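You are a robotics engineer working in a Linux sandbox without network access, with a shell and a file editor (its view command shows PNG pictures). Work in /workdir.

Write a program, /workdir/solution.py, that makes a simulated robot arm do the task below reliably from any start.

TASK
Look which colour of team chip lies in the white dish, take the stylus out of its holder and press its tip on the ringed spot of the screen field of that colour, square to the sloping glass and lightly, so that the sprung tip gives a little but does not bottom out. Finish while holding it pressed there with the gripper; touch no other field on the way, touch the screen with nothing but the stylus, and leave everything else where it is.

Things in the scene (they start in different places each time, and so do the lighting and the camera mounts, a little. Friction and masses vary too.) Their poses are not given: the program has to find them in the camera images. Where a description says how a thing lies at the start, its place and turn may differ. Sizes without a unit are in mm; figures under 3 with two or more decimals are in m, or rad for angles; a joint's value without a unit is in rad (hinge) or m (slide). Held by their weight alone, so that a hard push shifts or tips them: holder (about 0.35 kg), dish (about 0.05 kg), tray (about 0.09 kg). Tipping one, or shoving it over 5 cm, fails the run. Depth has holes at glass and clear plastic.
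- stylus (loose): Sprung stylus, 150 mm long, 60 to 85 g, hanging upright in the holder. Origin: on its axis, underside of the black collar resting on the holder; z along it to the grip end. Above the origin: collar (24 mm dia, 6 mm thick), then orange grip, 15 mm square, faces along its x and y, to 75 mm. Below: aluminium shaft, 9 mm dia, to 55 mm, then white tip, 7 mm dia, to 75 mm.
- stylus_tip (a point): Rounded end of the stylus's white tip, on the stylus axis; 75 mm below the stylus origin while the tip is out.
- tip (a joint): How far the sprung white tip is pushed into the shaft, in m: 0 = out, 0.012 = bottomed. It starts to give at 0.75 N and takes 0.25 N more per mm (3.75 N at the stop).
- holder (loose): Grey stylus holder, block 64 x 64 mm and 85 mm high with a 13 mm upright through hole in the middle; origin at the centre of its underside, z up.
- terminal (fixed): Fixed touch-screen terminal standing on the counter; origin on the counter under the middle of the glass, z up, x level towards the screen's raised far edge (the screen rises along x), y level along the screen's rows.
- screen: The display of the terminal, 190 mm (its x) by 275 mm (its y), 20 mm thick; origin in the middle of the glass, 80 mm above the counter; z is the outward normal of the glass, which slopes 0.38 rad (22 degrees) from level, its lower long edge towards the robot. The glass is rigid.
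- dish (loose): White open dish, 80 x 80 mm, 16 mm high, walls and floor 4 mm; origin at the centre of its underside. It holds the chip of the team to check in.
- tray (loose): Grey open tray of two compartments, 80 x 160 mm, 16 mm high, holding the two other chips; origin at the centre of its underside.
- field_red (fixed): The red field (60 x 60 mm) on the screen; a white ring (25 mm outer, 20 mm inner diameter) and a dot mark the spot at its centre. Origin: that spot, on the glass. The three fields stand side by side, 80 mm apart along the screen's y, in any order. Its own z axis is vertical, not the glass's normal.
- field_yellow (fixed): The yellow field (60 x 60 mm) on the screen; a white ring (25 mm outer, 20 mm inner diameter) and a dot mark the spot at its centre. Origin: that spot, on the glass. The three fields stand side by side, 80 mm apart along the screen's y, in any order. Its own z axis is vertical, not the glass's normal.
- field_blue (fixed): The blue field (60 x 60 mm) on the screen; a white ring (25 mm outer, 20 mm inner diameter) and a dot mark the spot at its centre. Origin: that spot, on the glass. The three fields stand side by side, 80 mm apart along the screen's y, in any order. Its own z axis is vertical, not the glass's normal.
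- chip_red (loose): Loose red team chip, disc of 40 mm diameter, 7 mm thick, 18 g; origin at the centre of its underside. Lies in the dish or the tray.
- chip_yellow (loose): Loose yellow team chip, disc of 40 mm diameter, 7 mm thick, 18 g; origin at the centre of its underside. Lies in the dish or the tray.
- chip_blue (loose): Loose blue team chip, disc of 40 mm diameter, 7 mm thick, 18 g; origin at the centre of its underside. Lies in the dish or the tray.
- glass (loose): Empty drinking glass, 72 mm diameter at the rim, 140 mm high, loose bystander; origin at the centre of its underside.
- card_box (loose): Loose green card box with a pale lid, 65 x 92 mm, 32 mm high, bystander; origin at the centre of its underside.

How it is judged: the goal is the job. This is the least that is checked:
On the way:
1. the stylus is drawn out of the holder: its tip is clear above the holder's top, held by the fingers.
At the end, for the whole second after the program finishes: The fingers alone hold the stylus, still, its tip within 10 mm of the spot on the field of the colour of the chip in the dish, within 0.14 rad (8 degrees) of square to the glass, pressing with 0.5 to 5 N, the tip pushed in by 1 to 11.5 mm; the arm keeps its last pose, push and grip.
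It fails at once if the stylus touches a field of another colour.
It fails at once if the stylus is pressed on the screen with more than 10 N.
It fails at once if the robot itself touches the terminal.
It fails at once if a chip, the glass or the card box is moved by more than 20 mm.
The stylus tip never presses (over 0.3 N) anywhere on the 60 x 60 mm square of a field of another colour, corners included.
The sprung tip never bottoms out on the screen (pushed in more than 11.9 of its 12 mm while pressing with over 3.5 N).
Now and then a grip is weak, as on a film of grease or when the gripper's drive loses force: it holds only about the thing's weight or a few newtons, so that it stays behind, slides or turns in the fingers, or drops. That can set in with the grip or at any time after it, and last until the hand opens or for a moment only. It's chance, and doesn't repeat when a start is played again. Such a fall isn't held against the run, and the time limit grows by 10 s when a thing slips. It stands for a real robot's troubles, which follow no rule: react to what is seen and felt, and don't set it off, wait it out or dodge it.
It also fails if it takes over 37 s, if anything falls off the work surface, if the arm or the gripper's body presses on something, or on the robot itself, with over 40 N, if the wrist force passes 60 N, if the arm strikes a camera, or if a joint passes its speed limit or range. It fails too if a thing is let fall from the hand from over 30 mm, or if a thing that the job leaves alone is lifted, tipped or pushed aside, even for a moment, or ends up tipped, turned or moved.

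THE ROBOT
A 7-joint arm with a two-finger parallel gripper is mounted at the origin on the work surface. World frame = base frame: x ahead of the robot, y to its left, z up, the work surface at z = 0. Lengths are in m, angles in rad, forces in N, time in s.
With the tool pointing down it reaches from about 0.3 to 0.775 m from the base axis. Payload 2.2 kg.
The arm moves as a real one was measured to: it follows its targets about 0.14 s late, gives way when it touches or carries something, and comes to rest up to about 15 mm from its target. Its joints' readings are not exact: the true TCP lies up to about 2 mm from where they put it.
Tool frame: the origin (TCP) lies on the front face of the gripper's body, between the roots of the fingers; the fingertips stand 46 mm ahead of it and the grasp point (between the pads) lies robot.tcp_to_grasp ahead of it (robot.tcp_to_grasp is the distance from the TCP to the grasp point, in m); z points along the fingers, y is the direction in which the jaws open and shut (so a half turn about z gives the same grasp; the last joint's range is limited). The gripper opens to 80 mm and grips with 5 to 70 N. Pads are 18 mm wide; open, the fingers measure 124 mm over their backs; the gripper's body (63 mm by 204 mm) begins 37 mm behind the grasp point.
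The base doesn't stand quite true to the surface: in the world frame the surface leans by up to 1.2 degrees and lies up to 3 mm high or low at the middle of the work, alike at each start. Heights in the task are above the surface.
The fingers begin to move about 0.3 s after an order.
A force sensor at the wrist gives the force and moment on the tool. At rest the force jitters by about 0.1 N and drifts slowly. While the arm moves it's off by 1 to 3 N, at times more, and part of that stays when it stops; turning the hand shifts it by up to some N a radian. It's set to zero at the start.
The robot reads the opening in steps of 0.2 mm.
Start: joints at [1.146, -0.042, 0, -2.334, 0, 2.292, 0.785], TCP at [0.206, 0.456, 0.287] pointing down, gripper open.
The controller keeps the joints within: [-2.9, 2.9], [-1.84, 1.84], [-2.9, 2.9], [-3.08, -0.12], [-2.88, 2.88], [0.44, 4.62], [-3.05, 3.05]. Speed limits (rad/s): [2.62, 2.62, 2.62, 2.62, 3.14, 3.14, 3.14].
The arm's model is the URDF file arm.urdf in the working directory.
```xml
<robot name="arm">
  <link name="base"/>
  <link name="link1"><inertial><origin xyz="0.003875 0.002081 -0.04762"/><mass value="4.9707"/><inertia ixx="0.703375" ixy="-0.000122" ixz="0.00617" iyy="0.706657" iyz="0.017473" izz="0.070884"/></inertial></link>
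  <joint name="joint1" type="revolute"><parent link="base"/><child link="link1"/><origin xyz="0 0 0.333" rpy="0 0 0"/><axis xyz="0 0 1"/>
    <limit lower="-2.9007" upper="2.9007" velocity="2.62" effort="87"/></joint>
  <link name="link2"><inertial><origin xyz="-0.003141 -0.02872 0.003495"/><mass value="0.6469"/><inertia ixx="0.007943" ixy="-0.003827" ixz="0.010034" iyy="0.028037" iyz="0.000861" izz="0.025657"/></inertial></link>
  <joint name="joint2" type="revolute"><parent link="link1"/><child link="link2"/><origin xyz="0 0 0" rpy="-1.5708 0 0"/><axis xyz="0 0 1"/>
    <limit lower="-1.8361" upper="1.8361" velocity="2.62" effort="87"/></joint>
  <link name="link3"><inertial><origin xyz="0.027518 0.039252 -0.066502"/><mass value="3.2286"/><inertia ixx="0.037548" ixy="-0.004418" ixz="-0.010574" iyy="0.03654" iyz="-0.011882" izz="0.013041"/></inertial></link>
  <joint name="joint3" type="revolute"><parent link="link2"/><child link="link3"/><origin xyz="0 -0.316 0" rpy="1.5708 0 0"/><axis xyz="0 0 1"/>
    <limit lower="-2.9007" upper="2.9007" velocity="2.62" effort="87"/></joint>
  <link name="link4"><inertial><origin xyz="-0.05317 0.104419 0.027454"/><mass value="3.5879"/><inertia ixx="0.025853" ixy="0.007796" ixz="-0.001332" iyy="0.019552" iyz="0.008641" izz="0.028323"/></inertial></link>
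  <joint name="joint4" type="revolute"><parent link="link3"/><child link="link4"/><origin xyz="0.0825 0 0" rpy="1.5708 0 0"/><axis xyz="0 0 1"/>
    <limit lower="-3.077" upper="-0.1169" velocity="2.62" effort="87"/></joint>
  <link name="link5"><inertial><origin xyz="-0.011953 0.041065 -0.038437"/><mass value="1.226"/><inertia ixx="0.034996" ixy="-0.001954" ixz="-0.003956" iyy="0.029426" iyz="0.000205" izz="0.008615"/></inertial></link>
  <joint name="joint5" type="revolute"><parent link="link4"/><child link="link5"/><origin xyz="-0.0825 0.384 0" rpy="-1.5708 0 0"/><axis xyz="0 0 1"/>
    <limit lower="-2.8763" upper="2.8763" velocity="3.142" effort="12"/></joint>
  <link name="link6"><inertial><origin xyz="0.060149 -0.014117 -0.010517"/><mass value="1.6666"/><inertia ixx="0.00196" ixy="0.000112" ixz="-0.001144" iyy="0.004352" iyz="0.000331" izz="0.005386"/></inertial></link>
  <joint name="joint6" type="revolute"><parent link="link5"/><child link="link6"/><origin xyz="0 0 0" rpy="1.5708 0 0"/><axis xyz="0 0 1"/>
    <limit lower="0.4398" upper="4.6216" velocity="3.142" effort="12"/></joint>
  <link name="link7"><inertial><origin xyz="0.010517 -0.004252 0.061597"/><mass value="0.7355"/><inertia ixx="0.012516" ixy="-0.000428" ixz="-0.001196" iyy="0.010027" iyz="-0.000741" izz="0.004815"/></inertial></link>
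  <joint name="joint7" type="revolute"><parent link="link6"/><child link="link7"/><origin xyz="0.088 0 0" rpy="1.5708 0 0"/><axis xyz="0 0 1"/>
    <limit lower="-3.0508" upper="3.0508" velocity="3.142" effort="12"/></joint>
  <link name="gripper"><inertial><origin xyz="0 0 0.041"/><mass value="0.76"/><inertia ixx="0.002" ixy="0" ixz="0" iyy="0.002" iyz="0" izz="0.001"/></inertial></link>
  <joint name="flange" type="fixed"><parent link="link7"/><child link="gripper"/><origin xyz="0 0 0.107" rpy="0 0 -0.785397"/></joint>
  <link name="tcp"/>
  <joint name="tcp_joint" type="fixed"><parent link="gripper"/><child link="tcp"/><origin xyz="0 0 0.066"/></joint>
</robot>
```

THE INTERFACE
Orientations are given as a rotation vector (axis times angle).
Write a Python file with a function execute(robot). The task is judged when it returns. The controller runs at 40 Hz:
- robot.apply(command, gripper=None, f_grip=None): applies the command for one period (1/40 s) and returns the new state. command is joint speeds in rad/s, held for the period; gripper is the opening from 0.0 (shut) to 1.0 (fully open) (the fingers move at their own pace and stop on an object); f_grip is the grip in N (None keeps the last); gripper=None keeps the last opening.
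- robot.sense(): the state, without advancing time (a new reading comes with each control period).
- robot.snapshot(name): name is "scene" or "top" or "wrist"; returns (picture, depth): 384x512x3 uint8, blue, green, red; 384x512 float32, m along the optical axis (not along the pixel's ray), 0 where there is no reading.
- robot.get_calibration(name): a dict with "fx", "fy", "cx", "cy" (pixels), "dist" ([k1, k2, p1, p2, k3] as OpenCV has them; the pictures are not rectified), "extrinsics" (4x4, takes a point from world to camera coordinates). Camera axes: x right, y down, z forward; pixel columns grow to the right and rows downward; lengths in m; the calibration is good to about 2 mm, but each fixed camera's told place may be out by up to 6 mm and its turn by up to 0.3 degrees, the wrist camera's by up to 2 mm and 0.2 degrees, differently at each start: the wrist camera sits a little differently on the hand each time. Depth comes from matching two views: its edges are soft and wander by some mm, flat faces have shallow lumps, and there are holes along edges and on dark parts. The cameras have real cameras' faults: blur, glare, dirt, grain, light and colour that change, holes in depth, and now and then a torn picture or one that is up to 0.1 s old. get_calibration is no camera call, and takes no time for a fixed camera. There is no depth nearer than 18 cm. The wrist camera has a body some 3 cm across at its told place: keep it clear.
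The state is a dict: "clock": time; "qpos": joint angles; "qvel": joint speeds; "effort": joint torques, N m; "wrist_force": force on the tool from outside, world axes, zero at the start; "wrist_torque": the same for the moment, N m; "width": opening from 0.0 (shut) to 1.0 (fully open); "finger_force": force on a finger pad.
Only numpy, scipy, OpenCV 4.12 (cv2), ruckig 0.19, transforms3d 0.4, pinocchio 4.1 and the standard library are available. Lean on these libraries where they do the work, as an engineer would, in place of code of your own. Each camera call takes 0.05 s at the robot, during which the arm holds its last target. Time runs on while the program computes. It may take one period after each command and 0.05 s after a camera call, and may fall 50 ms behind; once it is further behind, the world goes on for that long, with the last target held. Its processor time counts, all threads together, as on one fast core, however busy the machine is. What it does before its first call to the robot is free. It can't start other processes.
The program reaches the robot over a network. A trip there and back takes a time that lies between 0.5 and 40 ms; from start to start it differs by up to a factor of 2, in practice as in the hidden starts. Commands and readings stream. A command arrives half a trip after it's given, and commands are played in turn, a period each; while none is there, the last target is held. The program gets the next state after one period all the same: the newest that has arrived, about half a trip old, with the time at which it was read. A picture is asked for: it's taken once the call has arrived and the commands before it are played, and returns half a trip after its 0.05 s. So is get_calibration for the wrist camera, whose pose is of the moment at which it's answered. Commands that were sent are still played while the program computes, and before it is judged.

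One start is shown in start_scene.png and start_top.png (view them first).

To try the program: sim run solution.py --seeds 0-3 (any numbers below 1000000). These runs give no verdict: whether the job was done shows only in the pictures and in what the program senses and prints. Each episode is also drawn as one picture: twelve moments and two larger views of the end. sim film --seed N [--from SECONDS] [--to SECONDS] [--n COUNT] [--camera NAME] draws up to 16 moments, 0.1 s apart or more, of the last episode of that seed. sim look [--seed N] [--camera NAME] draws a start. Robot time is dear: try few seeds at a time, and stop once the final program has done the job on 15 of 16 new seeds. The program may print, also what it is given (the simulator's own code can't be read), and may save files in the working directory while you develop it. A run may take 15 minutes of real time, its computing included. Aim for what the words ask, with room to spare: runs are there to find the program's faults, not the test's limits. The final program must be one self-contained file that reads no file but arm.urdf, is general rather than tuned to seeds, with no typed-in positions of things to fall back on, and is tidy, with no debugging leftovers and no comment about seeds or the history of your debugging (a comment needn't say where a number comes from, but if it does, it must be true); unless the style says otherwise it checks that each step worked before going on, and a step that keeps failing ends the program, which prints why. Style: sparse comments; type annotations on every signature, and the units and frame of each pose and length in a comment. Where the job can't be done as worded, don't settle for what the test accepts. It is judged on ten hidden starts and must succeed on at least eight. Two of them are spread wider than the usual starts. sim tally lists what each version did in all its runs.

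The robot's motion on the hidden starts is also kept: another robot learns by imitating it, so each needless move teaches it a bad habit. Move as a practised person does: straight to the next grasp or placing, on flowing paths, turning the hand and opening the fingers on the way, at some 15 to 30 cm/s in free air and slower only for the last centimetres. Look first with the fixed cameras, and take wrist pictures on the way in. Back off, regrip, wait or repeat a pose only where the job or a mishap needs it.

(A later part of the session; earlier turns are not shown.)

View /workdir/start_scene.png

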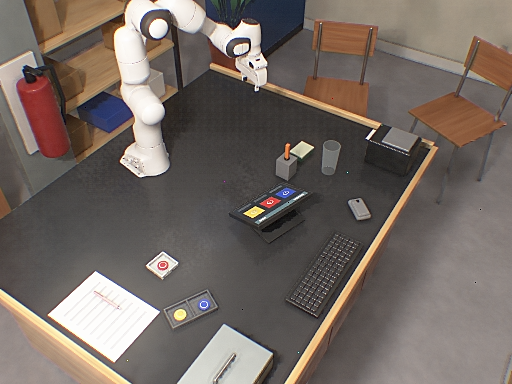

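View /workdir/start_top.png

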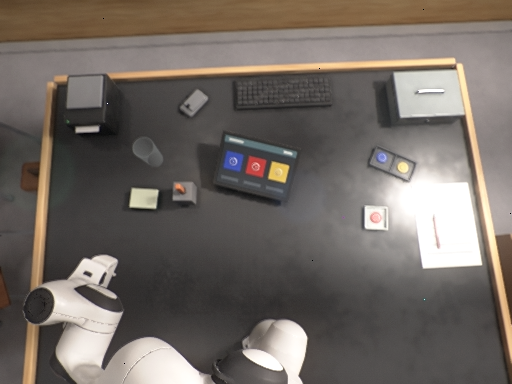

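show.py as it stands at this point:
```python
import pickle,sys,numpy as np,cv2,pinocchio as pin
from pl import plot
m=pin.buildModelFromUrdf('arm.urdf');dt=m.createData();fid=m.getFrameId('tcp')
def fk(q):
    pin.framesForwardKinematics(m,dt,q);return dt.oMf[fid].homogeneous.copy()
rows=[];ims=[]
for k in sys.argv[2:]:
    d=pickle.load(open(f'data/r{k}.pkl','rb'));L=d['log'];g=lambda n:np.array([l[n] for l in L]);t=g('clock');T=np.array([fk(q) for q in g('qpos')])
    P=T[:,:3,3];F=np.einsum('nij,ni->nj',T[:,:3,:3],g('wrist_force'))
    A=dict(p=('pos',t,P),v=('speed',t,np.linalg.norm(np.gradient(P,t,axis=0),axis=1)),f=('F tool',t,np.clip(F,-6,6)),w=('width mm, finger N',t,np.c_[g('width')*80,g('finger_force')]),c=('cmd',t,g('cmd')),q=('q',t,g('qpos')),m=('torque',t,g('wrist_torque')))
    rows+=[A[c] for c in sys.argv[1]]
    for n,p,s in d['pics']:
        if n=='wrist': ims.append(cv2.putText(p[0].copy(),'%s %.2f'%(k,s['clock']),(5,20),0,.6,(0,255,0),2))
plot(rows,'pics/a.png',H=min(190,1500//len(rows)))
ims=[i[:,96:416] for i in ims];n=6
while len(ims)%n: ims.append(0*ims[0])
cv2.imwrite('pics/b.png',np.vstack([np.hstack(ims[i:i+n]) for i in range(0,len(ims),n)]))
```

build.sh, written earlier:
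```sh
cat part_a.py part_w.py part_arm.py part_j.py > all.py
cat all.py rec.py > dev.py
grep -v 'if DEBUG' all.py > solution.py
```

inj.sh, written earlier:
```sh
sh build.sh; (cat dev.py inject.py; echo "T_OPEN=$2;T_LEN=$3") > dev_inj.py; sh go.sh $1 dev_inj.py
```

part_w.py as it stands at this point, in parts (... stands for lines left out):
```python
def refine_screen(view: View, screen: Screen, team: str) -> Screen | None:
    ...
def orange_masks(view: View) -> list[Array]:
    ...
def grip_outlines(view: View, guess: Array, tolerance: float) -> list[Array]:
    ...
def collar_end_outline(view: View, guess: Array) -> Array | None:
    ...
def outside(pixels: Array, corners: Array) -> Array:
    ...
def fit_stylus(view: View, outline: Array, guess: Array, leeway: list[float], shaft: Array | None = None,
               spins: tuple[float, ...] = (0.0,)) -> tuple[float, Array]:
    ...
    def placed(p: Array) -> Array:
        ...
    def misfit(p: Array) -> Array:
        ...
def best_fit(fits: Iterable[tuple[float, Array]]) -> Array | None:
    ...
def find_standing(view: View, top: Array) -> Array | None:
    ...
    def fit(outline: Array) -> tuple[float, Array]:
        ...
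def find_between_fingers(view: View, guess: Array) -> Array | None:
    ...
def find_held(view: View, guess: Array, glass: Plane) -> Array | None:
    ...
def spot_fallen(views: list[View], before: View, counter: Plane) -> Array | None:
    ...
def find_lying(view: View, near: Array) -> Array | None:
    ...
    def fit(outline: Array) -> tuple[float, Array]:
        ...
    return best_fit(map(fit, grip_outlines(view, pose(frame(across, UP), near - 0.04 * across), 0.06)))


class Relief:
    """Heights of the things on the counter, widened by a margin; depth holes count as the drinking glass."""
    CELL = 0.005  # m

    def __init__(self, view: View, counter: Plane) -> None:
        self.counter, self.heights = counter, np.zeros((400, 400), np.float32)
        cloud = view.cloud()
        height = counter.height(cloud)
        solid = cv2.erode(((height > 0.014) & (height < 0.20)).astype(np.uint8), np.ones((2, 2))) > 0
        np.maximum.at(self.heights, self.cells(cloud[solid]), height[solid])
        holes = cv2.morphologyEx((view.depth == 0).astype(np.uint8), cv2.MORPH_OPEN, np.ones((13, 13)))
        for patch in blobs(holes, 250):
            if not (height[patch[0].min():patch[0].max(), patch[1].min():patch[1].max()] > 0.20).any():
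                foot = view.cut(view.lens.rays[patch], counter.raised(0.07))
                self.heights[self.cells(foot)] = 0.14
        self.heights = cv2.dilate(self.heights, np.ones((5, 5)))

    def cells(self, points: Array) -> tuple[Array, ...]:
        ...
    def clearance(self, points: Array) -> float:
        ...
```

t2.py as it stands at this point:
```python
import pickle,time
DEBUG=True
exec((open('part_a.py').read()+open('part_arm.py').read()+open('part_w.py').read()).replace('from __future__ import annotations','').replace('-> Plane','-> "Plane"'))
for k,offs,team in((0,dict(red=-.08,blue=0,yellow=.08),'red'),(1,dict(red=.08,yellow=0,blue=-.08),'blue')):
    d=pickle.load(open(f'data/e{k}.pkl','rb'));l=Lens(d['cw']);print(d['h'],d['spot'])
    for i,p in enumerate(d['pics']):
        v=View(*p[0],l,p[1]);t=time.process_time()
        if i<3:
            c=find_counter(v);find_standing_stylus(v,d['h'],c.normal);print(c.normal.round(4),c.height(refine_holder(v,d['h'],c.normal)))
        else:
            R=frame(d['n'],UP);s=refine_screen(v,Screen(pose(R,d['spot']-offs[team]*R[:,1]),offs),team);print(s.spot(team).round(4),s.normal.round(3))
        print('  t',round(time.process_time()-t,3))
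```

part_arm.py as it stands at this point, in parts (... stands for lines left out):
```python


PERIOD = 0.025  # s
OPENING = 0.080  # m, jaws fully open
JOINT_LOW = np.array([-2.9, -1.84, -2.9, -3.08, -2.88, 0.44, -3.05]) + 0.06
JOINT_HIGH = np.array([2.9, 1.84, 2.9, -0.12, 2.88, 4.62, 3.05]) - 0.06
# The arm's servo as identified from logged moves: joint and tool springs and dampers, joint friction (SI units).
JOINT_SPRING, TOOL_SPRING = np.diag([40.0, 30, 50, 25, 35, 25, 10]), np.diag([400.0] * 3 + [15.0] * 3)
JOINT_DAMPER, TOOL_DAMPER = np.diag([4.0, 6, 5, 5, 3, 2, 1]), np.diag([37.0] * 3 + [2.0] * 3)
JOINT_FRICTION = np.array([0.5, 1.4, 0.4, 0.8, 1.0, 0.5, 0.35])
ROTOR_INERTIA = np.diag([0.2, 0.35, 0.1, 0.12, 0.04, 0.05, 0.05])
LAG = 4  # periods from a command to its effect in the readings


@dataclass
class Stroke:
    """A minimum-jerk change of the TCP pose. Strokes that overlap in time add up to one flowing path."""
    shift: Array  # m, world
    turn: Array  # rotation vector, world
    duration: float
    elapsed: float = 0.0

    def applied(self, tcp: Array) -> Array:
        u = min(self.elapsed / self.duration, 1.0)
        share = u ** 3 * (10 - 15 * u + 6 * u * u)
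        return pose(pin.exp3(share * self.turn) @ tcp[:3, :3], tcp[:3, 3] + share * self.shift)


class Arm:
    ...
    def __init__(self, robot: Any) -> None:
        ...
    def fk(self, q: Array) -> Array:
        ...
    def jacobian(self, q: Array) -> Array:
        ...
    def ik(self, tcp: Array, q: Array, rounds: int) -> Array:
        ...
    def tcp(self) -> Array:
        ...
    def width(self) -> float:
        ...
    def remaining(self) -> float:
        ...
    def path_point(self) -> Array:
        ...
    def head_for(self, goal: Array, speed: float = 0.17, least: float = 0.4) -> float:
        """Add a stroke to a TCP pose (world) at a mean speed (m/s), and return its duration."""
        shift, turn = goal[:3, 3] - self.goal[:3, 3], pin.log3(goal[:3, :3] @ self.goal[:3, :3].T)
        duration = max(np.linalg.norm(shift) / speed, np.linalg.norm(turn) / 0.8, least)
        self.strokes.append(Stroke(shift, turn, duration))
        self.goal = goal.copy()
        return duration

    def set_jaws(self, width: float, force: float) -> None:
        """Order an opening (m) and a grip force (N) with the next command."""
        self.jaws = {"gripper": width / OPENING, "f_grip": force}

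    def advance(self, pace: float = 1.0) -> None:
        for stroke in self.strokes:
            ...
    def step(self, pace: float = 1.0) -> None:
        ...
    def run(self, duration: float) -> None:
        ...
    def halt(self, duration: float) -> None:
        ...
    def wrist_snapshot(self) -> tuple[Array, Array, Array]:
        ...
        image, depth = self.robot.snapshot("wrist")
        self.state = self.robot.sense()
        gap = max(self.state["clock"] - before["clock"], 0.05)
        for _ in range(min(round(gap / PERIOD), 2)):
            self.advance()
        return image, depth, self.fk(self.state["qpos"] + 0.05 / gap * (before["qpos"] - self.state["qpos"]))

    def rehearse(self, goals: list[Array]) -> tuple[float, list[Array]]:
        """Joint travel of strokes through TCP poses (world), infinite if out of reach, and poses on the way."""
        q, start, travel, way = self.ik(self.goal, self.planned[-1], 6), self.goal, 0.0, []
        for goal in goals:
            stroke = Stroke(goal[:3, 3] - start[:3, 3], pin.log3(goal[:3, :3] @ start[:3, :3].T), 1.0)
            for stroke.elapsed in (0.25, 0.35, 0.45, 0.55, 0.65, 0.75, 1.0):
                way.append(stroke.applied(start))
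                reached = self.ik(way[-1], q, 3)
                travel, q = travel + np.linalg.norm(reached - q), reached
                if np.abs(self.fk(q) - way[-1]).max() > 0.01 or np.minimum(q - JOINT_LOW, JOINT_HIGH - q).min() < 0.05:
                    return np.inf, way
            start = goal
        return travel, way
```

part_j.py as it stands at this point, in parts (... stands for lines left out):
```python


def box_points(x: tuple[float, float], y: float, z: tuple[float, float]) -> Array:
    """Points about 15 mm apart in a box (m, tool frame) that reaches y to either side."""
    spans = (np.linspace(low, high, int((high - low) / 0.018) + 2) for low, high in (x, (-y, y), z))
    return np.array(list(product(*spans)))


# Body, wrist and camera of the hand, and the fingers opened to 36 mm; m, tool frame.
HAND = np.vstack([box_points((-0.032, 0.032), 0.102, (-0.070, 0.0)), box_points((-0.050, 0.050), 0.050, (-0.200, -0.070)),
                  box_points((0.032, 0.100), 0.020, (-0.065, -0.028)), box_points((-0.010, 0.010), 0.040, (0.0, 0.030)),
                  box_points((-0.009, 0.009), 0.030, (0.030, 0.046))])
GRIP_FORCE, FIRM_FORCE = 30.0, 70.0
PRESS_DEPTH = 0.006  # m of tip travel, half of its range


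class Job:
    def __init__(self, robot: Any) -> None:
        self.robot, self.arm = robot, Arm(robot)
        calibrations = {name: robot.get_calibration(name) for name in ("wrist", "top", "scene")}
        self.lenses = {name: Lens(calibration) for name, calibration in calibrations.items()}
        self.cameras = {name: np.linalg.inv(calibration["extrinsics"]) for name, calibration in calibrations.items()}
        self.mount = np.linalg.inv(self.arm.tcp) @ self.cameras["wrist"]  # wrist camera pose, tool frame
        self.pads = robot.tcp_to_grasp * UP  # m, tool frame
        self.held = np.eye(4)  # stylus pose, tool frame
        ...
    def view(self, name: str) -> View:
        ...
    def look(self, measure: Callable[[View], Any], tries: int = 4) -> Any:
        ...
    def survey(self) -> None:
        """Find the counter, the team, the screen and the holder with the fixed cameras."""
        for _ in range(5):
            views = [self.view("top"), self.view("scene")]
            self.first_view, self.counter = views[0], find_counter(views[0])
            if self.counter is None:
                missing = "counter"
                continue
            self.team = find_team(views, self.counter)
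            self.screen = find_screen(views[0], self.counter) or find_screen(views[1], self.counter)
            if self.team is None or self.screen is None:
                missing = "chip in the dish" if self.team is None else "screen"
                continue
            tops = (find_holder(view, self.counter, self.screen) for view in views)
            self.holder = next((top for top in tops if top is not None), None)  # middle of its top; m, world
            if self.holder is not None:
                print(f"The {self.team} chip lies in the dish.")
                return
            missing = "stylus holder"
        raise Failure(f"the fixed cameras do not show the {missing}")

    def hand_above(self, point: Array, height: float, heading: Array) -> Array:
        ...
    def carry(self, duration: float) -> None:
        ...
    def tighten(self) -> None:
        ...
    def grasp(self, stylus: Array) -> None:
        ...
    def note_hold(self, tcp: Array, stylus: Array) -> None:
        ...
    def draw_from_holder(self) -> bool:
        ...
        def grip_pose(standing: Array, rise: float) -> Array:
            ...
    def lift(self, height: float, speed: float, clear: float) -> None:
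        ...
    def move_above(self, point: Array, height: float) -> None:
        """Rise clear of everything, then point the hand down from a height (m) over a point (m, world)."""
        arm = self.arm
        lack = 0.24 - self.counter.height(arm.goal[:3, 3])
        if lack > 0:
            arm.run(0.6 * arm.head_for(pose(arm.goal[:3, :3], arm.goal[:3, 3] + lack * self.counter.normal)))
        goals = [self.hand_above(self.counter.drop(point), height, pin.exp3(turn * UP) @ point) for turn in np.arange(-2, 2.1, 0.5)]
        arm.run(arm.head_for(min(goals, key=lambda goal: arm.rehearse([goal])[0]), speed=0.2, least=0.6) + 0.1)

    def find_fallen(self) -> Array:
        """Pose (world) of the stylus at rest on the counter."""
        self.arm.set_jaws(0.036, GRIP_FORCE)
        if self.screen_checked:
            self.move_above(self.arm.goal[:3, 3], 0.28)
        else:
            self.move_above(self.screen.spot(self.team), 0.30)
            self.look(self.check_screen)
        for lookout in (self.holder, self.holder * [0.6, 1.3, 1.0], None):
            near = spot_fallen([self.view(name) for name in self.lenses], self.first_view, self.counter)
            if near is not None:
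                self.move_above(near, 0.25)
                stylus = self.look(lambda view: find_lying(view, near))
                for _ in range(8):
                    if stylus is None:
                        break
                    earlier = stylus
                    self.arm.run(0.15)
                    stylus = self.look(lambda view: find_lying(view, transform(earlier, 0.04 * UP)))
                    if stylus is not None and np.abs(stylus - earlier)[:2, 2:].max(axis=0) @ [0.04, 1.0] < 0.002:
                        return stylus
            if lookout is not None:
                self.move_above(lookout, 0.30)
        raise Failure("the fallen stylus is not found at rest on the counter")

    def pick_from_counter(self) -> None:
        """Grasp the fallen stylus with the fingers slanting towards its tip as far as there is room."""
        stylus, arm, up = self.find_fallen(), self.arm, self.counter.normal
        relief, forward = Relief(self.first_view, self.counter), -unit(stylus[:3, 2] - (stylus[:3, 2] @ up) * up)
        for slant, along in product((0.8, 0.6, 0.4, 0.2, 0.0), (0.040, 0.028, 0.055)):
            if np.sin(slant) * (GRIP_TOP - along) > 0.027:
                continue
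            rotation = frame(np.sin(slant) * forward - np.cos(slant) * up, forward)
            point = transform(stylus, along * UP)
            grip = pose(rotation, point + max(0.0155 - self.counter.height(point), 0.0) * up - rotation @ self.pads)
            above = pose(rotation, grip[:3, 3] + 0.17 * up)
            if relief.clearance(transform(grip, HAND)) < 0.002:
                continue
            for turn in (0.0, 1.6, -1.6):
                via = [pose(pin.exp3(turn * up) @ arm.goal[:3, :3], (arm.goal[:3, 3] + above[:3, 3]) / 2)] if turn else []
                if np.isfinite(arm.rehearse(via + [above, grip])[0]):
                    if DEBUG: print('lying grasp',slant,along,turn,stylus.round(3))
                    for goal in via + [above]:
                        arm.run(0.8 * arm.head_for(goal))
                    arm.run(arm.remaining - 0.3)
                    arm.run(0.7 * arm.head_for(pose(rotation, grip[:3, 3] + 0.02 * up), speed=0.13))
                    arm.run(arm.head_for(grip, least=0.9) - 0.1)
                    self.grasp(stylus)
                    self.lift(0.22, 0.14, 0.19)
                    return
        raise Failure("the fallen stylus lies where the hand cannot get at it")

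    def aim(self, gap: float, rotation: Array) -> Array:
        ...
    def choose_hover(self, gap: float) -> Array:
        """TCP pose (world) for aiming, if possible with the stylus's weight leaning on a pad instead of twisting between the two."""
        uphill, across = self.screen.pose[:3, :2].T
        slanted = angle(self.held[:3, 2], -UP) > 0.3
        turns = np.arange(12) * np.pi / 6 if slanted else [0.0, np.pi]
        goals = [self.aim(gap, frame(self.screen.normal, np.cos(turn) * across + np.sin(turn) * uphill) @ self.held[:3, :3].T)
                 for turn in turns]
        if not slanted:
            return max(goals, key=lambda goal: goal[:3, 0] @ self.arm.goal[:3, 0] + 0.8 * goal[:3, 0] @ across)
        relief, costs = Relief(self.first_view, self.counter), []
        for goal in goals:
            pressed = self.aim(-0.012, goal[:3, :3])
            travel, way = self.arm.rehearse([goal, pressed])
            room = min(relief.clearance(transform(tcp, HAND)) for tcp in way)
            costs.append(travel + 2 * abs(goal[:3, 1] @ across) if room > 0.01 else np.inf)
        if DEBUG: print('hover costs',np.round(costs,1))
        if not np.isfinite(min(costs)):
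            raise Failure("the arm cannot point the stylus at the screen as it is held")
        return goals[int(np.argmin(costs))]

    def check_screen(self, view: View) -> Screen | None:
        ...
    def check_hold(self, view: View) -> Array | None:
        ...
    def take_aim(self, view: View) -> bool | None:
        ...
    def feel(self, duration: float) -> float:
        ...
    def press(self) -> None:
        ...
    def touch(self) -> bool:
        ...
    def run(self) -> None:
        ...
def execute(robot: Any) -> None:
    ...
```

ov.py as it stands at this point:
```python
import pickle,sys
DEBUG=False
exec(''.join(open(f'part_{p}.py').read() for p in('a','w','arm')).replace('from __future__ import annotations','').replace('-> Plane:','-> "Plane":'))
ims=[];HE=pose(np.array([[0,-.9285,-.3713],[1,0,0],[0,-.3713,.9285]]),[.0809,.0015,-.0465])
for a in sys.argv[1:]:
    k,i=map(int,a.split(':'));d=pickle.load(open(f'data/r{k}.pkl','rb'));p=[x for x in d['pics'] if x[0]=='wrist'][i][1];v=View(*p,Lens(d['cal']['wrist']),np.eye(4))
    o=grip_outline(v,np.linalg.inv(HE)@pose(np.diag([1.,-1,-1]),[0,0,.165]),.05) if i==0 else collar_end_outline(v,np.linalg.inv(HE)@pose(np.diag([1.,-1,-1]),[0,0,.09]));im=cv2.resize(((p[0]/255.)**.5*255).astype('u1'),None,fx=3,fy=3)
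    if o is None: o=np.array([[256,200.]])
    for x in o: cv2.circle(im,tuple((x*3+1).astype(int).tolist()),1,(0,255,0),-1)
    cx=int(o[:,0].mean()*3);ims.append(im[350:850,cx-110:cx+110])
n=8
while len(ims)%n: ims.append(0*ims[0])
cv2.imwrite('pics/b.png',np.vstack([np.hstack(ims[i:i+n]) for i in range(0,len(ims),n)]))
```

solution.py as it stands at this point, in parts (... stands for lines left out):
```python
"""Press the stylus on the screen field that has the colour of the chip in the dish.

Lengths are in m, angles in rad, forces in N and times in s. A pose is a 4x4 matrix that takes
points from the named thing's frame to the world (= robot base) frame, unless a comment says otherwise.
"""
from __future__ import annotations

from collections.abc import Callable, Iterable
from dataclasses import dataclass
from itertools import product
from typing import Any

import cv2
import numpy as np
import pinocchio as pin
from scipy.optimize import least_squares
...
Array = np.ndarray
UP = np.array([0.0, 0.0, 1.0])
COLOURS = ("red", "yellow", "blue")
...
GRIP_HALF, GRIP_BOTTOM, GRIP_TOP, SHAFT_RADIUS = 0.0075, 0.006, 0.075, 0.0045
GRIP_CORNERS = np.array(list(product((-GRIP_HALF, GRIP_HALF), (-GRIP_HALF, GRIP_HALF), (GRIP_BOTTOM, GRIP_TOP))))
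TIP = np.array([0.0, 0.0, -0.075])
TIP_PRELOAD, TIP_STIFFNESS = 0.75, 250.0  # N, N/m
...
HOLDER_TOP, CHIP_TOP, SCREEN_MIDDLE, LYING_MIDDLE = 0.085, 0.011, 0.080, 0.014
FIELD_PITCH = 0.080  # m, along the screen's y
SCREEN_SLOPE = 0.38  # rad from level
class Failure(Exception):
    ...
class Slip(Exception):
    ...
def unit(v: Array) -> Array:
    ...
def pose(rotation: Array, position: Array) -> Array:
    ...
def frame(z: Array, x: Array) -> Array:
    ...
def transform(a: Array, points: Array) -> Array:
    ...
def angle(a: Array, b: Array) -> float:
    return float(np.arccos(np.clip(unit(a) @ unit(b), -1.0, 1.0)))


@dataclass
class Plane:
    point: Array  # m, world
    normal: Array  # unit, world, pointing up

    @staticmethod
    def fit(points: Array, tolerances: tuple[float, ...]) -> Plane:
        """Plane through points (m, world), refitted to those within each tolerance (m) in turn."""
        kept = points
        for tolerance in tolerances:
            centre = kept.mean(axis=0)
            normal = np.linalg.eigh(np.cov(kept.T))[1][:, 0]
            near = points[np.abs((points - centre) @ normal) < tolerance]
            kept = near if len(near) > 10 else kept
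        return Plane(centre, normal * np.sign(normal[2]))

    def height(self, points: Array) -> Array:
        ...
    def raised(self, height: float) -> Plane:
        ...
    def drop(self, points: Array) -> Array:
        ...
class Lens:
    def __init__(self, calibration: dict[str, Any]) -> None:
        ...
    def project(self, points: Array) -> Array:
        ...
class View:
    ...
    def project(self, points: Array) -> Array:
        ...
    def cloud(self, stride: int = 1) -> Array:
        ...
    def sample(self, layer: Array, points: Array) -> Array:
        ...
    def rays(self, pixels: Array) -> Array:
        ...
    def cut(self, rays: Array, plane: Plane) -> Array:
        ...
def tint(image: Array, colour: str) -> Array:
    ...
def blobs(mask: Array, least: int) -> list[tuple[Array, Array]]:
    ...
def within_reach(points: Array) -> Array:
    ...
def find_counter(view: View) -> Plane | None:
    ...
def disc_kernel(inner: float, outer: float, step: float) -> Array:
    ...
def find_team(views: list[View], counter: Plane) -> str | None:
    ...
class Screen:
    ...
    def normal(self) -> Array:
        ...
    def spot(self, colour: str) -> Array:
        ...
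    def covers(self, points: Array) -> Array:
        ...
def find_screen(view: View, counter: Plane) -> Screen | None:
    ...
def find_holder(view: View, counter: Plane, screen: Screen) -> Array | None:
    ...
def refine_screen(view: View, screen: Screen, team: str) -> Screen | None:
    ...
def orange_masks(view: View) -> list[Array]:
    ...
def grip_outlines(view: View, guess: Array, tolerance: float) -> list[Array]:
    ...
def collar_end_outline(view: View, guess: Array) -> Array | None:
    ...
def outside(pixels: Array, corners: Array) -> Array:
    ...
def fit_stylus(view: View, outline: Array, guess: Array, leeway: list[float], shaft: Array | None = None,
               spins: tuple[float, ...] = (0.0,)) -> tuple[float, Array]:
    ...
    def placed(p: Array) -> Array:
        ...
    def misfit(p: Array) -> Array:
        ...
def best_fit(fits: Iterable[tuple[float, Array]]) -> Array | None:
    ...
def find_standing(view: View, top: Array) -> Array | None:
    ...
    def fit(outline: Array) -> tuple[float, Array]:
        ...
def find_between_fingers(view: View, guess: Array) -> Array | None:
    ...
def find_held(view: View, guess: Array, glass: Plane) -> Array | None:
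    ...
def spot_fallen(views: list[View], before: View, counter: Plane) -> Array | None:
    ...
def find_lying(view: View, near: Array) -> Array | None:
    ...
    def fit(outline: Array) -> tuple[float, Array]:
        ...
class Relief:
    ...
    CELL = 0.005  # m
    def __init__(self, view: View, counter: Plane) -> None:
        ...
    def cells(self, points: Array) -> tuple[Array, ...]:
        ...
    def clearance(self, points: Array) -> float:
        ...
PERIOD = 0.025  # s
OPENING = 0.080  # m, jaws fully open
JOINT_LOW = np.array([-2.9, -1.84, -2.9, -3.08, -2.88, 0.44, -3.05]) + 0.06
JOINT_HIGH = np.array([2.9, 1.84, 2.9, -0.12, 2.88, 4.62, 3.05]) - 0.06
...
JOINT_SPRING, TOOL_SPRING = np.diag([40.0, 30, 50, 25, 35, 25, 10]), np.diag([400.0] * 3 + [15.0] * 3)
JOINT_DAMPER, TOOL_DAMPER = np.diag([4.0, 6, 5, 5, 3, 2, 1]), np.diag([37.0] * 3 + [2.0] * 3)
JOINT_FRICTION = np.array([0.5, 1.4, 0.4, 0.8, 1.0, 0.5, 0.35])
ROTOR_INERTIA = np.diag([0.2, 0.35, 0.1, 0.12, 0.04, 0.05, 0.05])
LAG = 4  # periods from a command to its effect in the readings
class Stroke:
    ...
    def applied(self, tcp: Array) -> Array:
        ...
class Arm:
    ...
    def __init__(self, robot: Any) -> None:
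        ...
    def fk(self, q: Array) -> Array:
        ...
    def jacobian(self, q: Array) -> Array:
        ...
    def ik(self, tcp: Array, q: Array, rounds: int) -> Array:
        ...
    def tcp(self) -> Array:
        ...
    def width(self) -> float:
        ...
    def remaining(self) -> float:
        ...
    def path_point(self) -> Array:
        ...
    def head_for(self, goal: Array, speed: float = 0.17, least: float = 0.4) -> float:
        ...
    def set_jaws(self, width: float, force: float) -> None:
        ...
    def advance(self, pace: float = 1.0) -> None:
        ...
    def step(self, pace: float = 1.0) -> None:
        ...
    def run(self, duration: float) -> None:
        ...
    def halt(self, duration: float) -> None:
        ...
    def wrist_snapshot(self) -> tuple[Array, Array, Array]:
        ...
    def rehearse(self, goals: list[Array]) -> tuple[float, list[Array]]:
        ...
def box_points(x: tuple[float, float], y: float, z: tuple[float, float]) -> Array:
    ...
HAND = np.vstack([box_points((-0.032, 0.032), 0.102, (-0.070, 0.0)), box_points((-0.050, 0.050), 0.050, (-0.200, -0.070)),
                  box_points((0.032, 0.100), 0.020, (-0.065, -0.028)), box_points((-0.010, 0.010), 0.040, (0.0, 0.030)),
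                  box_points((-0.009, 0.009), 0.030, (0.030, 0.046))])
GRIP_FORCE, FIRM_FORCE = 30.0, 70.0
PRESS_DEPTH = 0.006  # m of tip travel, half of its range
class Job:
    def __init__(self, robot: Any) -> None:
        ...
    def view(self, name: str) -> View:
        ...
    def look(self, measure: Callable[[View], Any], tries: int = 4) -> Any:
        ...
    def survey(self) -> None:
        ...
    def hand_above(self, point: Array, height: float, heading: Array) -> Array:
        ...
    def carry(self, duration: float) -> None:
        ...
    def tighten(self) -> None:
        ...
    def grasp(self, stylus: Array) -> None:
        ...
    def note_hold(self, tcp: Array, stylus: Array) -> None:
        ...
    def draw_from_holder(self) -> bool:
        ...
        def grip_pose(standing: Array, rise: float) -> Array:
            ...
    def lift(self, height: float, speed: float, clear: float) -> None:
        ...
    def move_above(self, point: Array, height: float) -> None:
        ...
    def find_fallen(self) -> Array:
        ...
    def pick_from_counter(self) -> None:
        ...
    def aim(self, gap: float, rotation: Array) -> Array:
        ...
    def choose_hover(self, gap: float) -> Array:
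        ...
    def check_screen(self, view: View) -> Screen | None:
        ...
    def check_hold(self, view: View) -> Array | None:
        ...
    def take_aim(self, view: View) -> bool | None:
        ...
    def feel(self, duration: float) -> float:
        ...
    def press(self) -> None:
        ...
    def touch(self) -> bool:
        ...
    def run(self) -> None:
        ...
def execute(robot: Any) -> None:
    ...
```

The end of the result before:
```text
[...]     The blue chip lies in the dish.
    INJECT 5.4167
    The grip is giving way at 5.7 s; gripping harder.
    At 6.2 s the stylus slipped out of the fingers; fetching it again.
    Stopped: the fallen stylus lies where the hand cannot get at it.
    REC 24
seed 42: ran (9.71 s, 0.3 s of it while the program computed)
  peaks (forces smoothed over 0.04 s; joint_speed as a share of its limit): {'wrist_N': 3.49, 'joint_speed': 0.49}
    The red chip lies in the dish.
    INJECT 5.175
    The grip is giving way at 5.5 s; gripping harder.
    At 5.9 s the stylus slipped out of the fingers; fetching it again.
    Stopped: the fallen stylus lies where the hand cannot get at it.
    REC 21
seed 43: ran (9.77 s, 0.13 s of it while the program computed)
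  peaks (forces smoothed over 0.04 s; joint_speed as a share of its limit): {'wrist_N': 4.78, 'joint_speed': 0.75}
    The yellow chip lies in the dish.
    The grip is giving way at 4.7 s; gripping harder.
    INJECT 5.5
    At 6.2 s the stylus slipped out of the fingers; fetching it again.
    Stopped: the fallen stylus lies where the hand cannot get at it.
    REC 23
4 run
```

```bash
cd /workdir; cat > last.py <<'E'
import pickle,cv2,numpy as np,sys
R=[]
for k in sys.argv[1:]:
    P=pickle.load(open(f'data/r{k}.pkl','rb'))['pics']
    R.append(np.hstack([(([p for p in P if p[0]==n][-1][1][0]/255)**.7*255).astype('u1') for n in('top','scene','wrist')]))
cv2.imwrite('pics/b.png',np.vstack(R))
E
python3 last.py 22 24 21 23; python3 show.py vw 22 24 21 23;python3 last.py 22 24 21 23
```

View /workdir/pics/b.png

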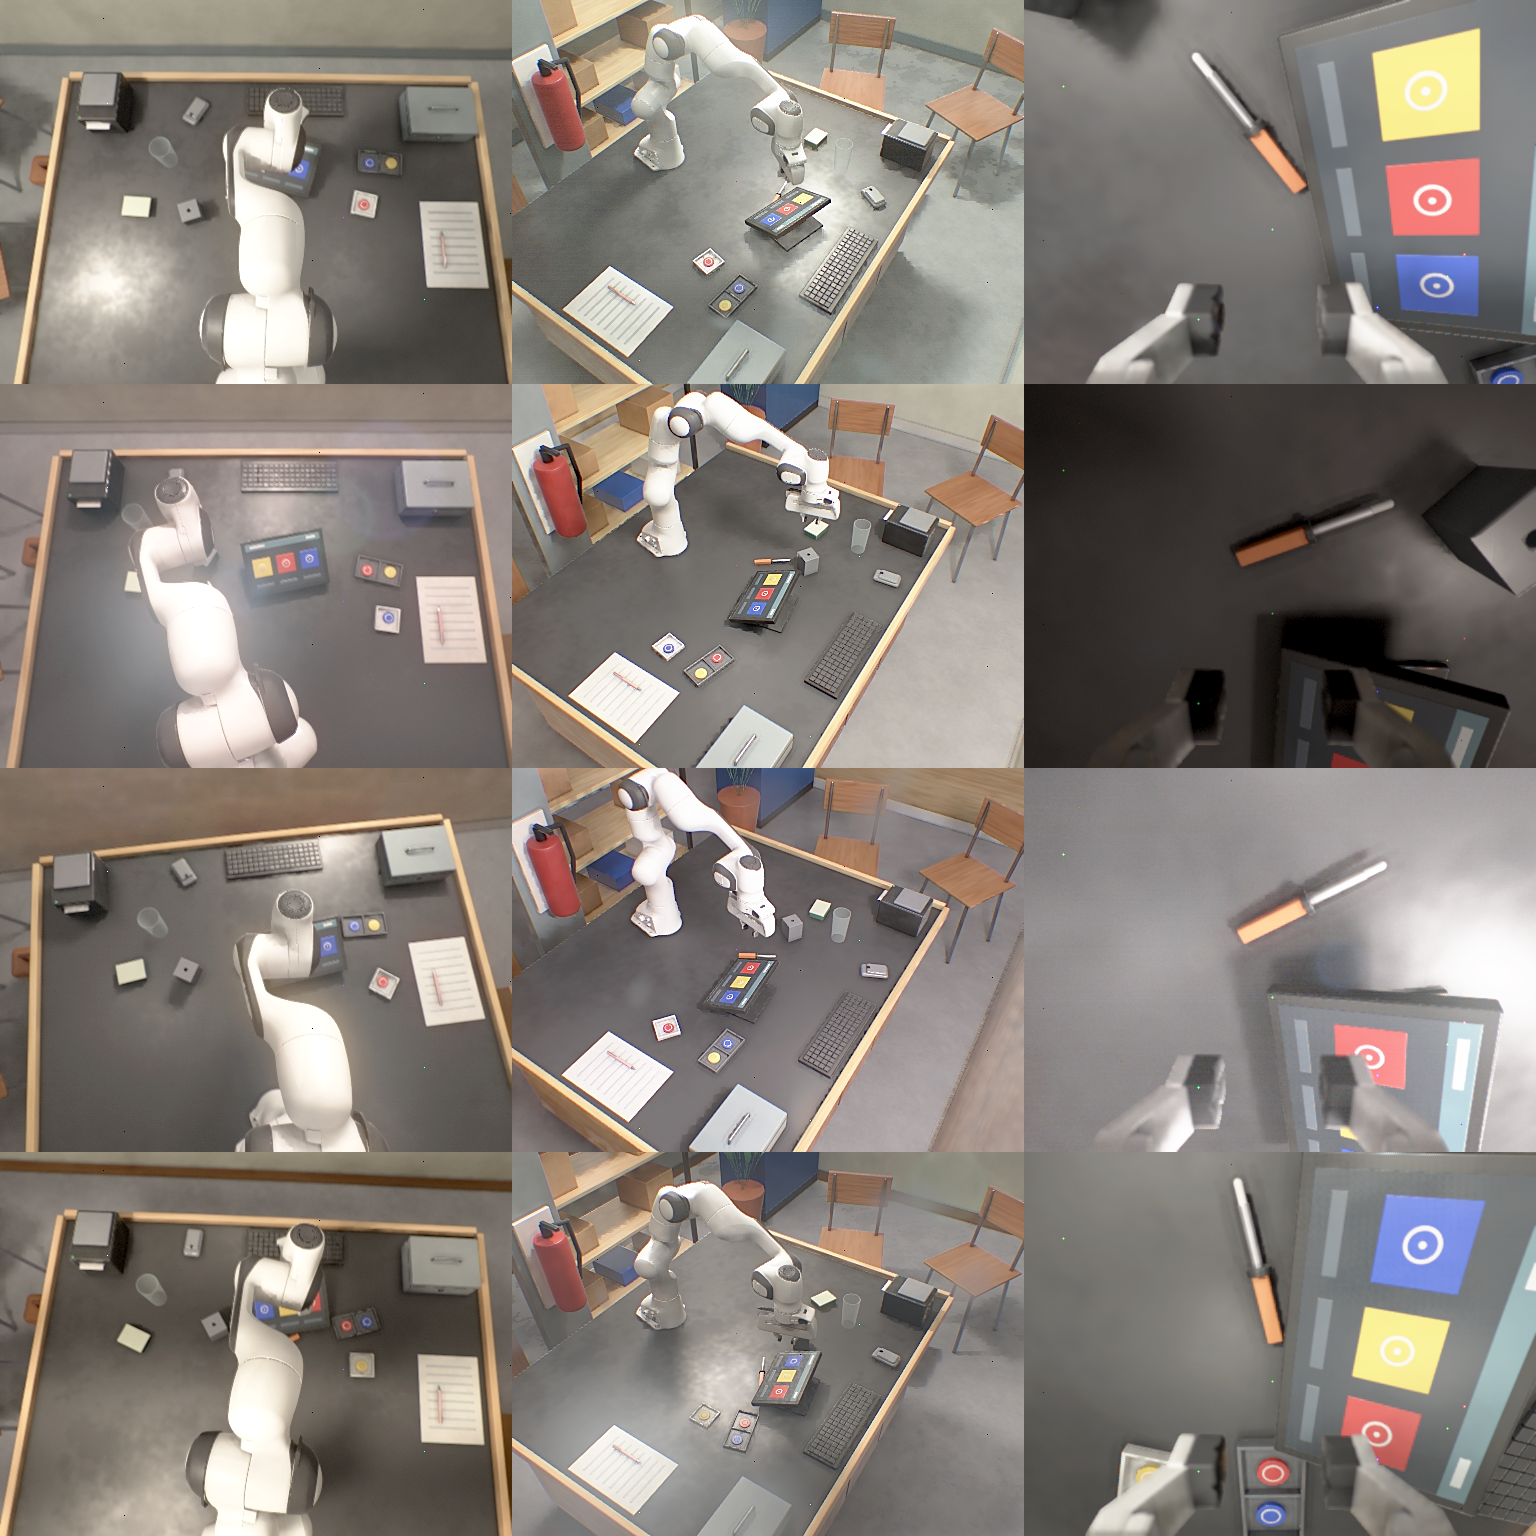

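```bash
cd /workdir; python3 - <<'E'
import pickle,numpy as np
for k in range(25):
    L=pickle.load(open(f'data/r{k}.pkl','rb'))['log'];o=[];p=0
    for l in L:
        if abs(l['finger_force']-p)>2: p=l['finger_force'];o.append('%.2f:%.0f(%.1f)'%(l['clock'],p,l['width']*80))
    if k<18 or k==23: print(k,' '.join(o))
E
```

```text
0 
1 
2 3.52:30(14.8)
3 4.06:30(14.8) 5.63:23(14.8) 5.68:21(14.8)
4 3.80:18(14.9) 3.83:30(14.8) 6.62:70(14.4)
5 4.17:30(14.6)
6 3.34:30(14.8)
7 4.29:10(14.9) 4.32:30(14.8)
8 3.93:30(14.8)
9 3.71:21(14.9) 3.73:30(14.8) 4.83:13(14.8) 4.86:8(14.9) 4.91:70(14.4)
10 3.66:5(14.8) 3.68:30(14.8)
11 3.41:30(14.8)
12 4.14:27(14.9) 4.17:29(14.9)
13 4.57:30(14.8) 6.94:22(14.8) 6.97:10(14.9) 6.99:7(14.9) 7.09:70(14.4)
14 4.04:30(14.8)
15 3.54:17(14.9) 3.57:30(14.8)
16 4.21:30(14.8)
17 4.04:29(15.2)
23 4.47:8(14.8) 4.50:30(14.8) 4.67:22(14.8) 4.70:18(14.8) 5.83:1(14.9)
```

```bash
cd /workdir; python3 - <<'E'
w=open('part_w.py').read()
w=w.replace("self.heights = cv2.dilate(self.heights, np.ones((5, 5)))","self.heights = cv2.dilate(self.heights + 0.005 * (self.heights > 0), np.ones((3, 3)))")
w=w.replace("solid = cv2.erode(((height > 0.014) & (height < 0.20)).astype(np.uint8), np.ones((2, 2))) > 0","solid = cv2.morphologyEx(((height > 0.014) & (height < 0.20)).astype(np.uint8), cv2.MORPH_OPEN, np.ones((3, 3))) > 0")
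w=w.replace("def __init__(self, view: View, counter: Plane) -> None:\n        self.counter, self.heights = counter, np.zeros((400, 400), np.float32)\n        cloud = view.cloud()\n        height = counter.height(cloud)\n",
'''def __init__(self, view: View, counter: Plane, shift: Array) -> None:
        """shift (m, world) makes up for the error in the camera's told pose."""
        self.counter = Plane(counter.point + shift, counter.normal)
        self.heights = np.zeros((400, 400), np.float32)
        cloud = view.cloud() + shift
        height = self.counter.height(cloud)
''').replace("counter.raised(0.07))\n","counter.raised(0.07)) + shift\n")
open('part_w.py','w').write(w)

s=open('part_arm.py').read()
s=s[:s.index("    def rehearse")]+'''    def rehearse(self, goals: list[Array], relief: Relief | None = None) -> float:
        """Joint travel of strokes through TCP poses (world); infinite if out of reach or if the hand would hit something."""
        q, start, travel = self.ik(self.goal, self.planned[-1], 6), self.goal, 0.0
        for goal in goals:
            stroke = Stroke.between(start, goal)
            for moment in (0.25, 0.35, 0.45, 0.55, 0.65, 0.75, 1.0):
                stroke.elapsed = moment * stroke.duration
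                tcp = stroke.applied(start)
                reached = self.ik(tcp, q, 3)
                travel, q = travel + np.linalg.norm(reached - q), reached
                if np.abs(self.fk(q) - tcp).max() > 0.01 or np.minimum(q - JOINT_LOW, JOINT_HIGH - q).min() < 0.05:
                    return np.inf
                wrist = [self.data.oMi[joint].translation + WRIST_JOINT for joint in (6, 7)]
                if relief is not None and relief.clearance(np.vstack([transform(tcp, HAND), *wrist])) < 0:
                    return np.inf
            start = goal
        return travel
'''
s=s.replace('''    def applied(self''','''    @staticmethod
    def between(start: Array, goal: Array, speed: float = 0.17, least: float = 0.4) -> Stroke:
        """Stroke between TCP poses (world) at a mean speed (m/s), lasting at least so long."""
        shift, turn = goal[:3, 3] - start[:3, 3], pin.log3(goal[:3, :3] @ start[:3, :3].T)
        return Stroke(shift, turn, max(np.linalg.norm(shift) / speed, np.linalg.norm(turn) / 0.8, least))

    def applied(self''')
i,j=s.index("        shift, turn = goal[:3, 3] - self.goal"),s.index("    def set_jaws")
s=s[:i]+'''        self.strokes.append(Stroke.between(self.goal, goal, speed, least))
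        self.goal = goal.copy()
        return self.strokes[-1].duration

'''+s[j:]
s=s.replace('''

@dataclass
class Stroke''','''

def box_points(x: tuple[float, float], y: float, z: tuple[float, float]) -> Array:
    """Points on the faces of a box (m) that reaches y to either side."""
    points = np.array(list(product(*(np.linspace(low, high, int((high - low) / 0.012) + 2) for low, high in (x, (-y, y), z)))))
    return points[((points == points.min(axis=0)) | (points == points.max(axis=0))).any(axis=1)]


# m, tool frame: the gripper's body, the flange, the camera, and the fingertips and fingers at PICK_OPENING.
PICK_OPENING = 0.030
FINGERTIPS = box_points((-0.009, 0.009), 0.028, (0.028, 0.046))
HAND = np.vstack([box_points((-0.032, 0.032), 0.102, (-0.070, 0.0)), box_points((-0.048, 0.048), 0.048, (-0.180, -0.070)),
                  box_points((0.032, 0.100), 0.020, (-0.065, -0.028)), box_points((-0.011, 0.011), 0.037, (0.0, 0.028))])
WRIST_JOINT = box_points((-0.06, 0.06), 0.06, (-0.08, -0.079))  # m, world axes: the room a wrist joint needs below it


@dataclass
class Stroke''',1)
open('part_arm.py','w').write(s)

j=open('part_j.py').read()
j="\n\n"+j[j.index("GRIP_FORCE, FIRM"):]
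j=j.replace("arm.rehearse([goal])[0]","arm.rehearse([goal])").replace("self.arm.set_jaws(0.036,","self.arm.set_jaws(PICK_OPENING,")
j=j.replace("""            if self.holder is not None:
""","""            if self.holder is not None:
                self.first_screen = self.screen
""")
a,b=j.index("    def pick_from_counter"),j.index("    def aim(")
j=j[:a]+'''    def relief(self) -> Relief:
        return Relief(self.first_view, self.counter, self.screen.pose[:3, 3] - self.first_screen.pose[:3, 3])

    def plan_pick(self, stylus: Array) -> list[Array]:
        """TCP poses (world) that lead to a grasp of the lying stylus, whose pose (world) is given.

        The fingers slant towards the tip as far as there is room, and lean sideways only to avoid something.
        """
        relief, start = self.relief(), self.arm.goal
        up = relief.counter.normal
        forward = -unit(stylus[:3, 2] - (stylus[:3, 2] @ up) * up)
        options = product((0.8, 0.6, 0.4, 0.2, 0.0), (0.0, 0.15, -0.15, 0.3, -0.3), (0.040, 0.030, 0.020, 0.055))
        for slant, lean, along in sorted(options, key=lambda o: 1.5 * abs(o[1]) - o[0] + 10 * abs(o[2] - 0.040)):
            rotation = pin.exp3(lean * forward) @ frame(np.sin(slant) * forward - np.cos(slant) * up, forward)
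            grip = pose(rotation, transform(stylus, along * UP) - rotation @ self.pads)
            too_low = max(0.002 - relief.counter.height(transform(grip, FINGERTIPS)).min(), 0.0)
            grip[:3, 3] += too_low * rotation[:, 1] * 0 + too_low * unit(np.cross(rotation[:, 1], forward)) * np.sign(np.cross(rotation[:, 1], forward) @ up)
            hits_palm = np.sin(slant) * (GRIP_TOP - along) > 0.027
            if hits_palm or too_low > 0.008 or relief.clearance(transform(grip, np.vstack([HAND, FINGERTIPS]))) < 0:
                continue
            above = pose(rotation, grip[:3, 3] + 0.17 * up)
            for turn in (0.0, 1.6, -1.6):
                via = [pose(pin.exp3(turn * up) @ start[:3, :3], (start[:3, 3] + above[:3, 3]) / 2)] if turn else []
                if np.isfinite(self.arm.rehearse(via + [above, grip], relief)):
                    if DEBUG: print('lying grasp',slant,lean,along,turn,too_low)
                    return via + [above, grip]
        raise Failure("the fallen stylus lies where the hand cannot get at it")

    def pick_from_counter(self) -> None:
        stylus, arm = self.find_fallen(), self.arm
        *way, grip = self.plan_pick(stylus)
        for goal in way:
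            arm.run(0.8 * arm.head_for(goal))
        arm.run(arm.remaining - 0.3)
        arm.run(0.8 * arm.head_for(pose(grip[:3, :3], grip[:3, 3] + 0.03 * self.counter.normal), speed=0.12))
        arm.run(arm.head_for(grip, least=1.1) - 0.1)
        self.grasp(stylus)
        self.lift(0.22, 0.13, 0.19)

'''+j[b:]
j=j.replace("grip[:3, 3] += too_low * rotation[:, 1] * 0 + too_low * unit(np.cross(rotation[:, 1], forward)) * np.sign(np.cross(rotation[:, 1], forward) @ up)","grip[:3, 3] += too_low * pin.exp3(lean * forward) @ up")
a,b=j.index("        relief, costs = Relief"),j.index("        if DEBUG: print('hover costs'")
j=j[:a]+'''        relief = self.relief()
        costs = [self.arm.rehearse([goal, self.aim(-0.012, goal[:3, :3])], relief) + 2 * abs(goal[:3, 1] @ across) for goal in goals]
'''+j[b:]
open('part_j.py','w').write(j)
E
cat > t4.py <<'E'
import pickle,sys,time
exec(open('all.py').read().replace('from __future__ import annotations','').replace('-> Plane:','-> "Plane":').replace('-> Stroke:','-> "Stroke":'))
np.set_printoptions(suppress=True)
class R:
    tcp_to_grasp=.0374
    def __init__(s,d): s.d=d;s.i=0
    def sense(s): return s.d['pics'][0][2]
    def get_calibration(s,n): return s.d['cal'][n]
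    def snapshot(s,n): return [p for p in s.d['pics'] if p[0]==n][0][1]
for k in sys.argv[1:]:
    DEBUG=False;d=pickle.load(open(f'data/r{k}.pkl','rb'));J=Job(R(d));a=J.arm
    def V(p): return View(*p[1],J.lenses['wrist'],a.fk(p[2]['qpos'])@J.mount)
    W=[p for p in d['pics'] if p[0]=='wrist'];J.check_screen(V(W[2]));v=V(W[-1]);a.planned=[W[-1][2]['qpos']]*5;a.goal=a.fk(a.planned[-1])
    S=find_lying(v,spot_fallen([v],J.first_view,J.counter));DEBUG=True;print(k,S[:3,3].round(3),S[:3,2].round(2),J.relief().counter.height(S[:3,3]))
    try:
        t=time.process_time();way=J.plan_pick(S);print(time.process_time()-t);q=a.planned[-1]
        J.note_hold(way[-1],S)
        for g in way+[pose(way[-1][:3,:3],way[-1][:3,3]+.22*UP)]:
            st=Stroke.between(a.goal,g)
            for u in np.linspace(0,1,30): st.elapsed=u*st.duration;q=a.ik(st.applied(a.goal),q,2)
            a.goal=g
        a.planned=[q]*5;print(q.round(2));t=time.process_time();print(J.choose_hover(.075).round(2),time.process_time()-t)
    except Failure as e: print(e)
E
sh build.sh; OMP_NUM_THREADS=1 python3 t4.py 22 24 21 23
```

```text
The red chip lies in the dish.
22 [0.519 0.077 0.014] [ 0.15 -0.99 -0.01] 0.015150076175511375
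the fallen stylus lies where the hand cannot get at it
The blue chip lies in the dish.
24 [0.429 0.149 0.016] [-0.81 -0.58 -0.03] 0.01214485781912373
lying grasp 0.8 -0.15 0.055 1.6 0.007746233032931884
0.022131557000000024
[ 1.82 -1.13 -1.25 -2.92  1.08  4.15 -1.01]
hover costs [2.8 inf inf inf inf inf inf inf inf inf inf 4.2]
[[ 0.13  0.91  0.4   0.46]
 [ 0.73  0.18 -0.65 -0.13]
 [-0.66  0.38 -0.64  0.3 ]
 [ 0.    0.    0.    1.  ]] 0.03943511899999996
The red chip lies in the dish.
21 [0.444 0.052 0.014] [-0.89 -0.46 -0.03] 0.015127553263840085
lying grasp 0.4 -0.3 0.04 0.0 0.007034088901606638
0.03416787899999996
[-0.03 -0.41  0.06 -2.94 -0.46  3.02  0.71]
hover costs [2.1 2.9 3.8 4.4 4.4 4.  3.3 5.2 inf inf inf 4.4]
[[ 0.31  0.92  0.25  0.41]
 [ 0.41  0.11 -0.91 -0.04]
 [-0.86  0.38 -0.34  0.27]
 [ 0.    0.    0.    1.  ]] 0.05562591399999994
The yellow chip lies in the dish.
23 [ 0.517 -0.054  0.014] [ 0.47 -0.88 -0.03] 0.015797100532434917
the fallen stylus lies where the hand cannot get at it
```

```bash
cd /workdir; python3 - <<'E'
s=open('part_arm.py').read()
s=s.replace("""                if np.abs(self.fk(q) - tcp).max() > 0.01 or np.minimum(q - JOINT_LOW, JOINT_HIGH - q).min() < 0.05:
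                    return np.inf
""","""                if np.abs(self.fk(q) - tcp).max() > 0.01 or (q < EASY_LOW).any() or (q > EASY_HIGH).any():
                    return np.inf
""").replace("infinite if out of reach or if the hand would hit something","infinite if awkward, out of reach or not clear")
s=s.replace("# The arm's servo as","""# Postures that keep away from the limits and from folding the arm onto itself.
EASY_LOW, EASY_HIGH = np.array([-2.0, -0.9, -1.2, -2.95, -2.4, 0.7, -2.9]), np.array([2.0, 1.6, 1.2, -0.5, 2.4, 3.8, 2.9])
# The arm's servo as""")
open('part_arm.py','w').write(s)
E
sh build.sh; OMP_NUM_THREADS=1 python3 t4.py 24 21 | grep -e lying -e costs -e '^\[ ' ;sh inj.sh 41-42 1.0 0.3 | grep -v -e 'fit \[' ; sh inj.sh 44-45 0.6 0.3 | grep -v -e 'fit \['
```

```text
lying grasp 0.4 -0.15 0.04 0.0 0.0063542477693455356
[ 0.44 -0.4  -0.19 -2.9  -0.3   2.94  0.66]
hover costs [2.3 3.  3.9 4.6 4.8 4.4 3.7 inf inf inf inf inf]
lying grasp 0.2 -0.3 0.04 0.0 0.005878807093739794
[ 0.14 -0.39 -0.05 -2.82 -0.53  2.7   0.81]
hover costs [1.9 2.8 3.8 4.3 4.4 3.9 3.1 4.5 inf inf inf 3.4]
seed 41: ran (24.4 s, 0.33 s of it while the program computed)
  peaks (forces smoothed over 0.04 s; joint_speed as a share of its limit): {'wrist_N': 2.98, 'joint_speed': 0.52}
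    The blue chip lies in the dish.
    INJECT 5.4167
    The grip is giving way at 5.7 s; gripping harder.
    At 6.2 s the stylus slipped out of the fingers; fetching it again.
    rings [0.92, 0.26, 0.9] [ 4 -5] tilt 0.004 dz 0.0003
    lying grasp 0.2 0.0 0.04 0.0 0.0005512493235156708
    hover costs [inf 3.  3.9 4.6 4.7 4.2 3.2 4.4 5.6 inf inf 4. ]
    23.08 force 1.63 felt 3.5 seen 6.2 miss [ 0.  -0.2] tilt 0.002
    Pressing the blue field with 1.6 N, the tip in by about 5 mm.
    REC 26
seed 42: ran (16.37 s, 0.17 s of it while the program computed)
  peaks (forces smoothed over 0.04 s; joint_speed as a share of its limit): {'wrist_N': 49.76, 'joint_speed': 0.38}
    The red chip lies in the dish.
    The grip is giving way at 4.3 s; gripping harder.
    At 4.7 s the stylus slipped out of the fingers; fetching it again.
    INJECT 5.1417
    At 6.8 s the fingers did not close on the grip; fetching it again.
    rings [0.89, 0.0, 0.0] [-5  0] tilt 0.004 dz 0.0081
      held tip [  1.2  -0.5 163.7] was [ -0.4   0.  164. ] [-0.012 -0.    -1.   ]
    rings [0.81, 0.0, 0.0] [0 0] tilt 0.001 dz -0.0001
      held tip [  1.4  -0.3 162.8] was [  1.2  -0.5 163.7] [-0.014 -0.    -1.   ]
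      held tip [  1.2  -0.2 163.3] was [  1.4  -0.3 162.8] [-0.012 -0.    -1.   ]
    15.07 force 2.25 felt 6.0 seen 7.1 miss [0.7 0.3] tilt 0.003
    Pressing the red field with 2.3 N, the tip in by about 7 mm.
    REC 25
2 run
seed 44: ran (17.48 s, 0.14 s of it while the program computed)
  peaks (forces smoothed over 0.04 s; joint_speed as a share of its limit): {'wrist_N': 2.65, 'joint_speed': 0.46}
    The red chip lies in the dish.
    INJECT 4.45
    The grip is giving way at 4.8 s; gripping harder.
    At 5.2 s the stylus slipped out of the fingers; fetching it again.
    rings [0.91, 0.0, 0.91] [-2  1] tilt 0.006 dz -0.0102
    Stopped: the fallen stylus is not found at rest on the counter.
    REC 27
seed 45: ran (33.63 s, 0.13 s of it while the program computed)
  peaks (forces smoothed over 0.04 s; joint_speed as a share of its limit): {'wrist_N': 8.64, 'joint_speed': 0.79}
    The blue chip lies in the dish.
    INJECT 4.45
    The grip is giving way at 4.8 s; gripping harder.
    At 5.2 s the stylus slipped out of the fingers; fetching it again.
    rings [0.85, 0.83, 0.89] [-6  4] tilt 0.005 dz 0.0026
    Stopped: the fallen stylus is not found at rest on the counter.
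    REC 28
2 run
```

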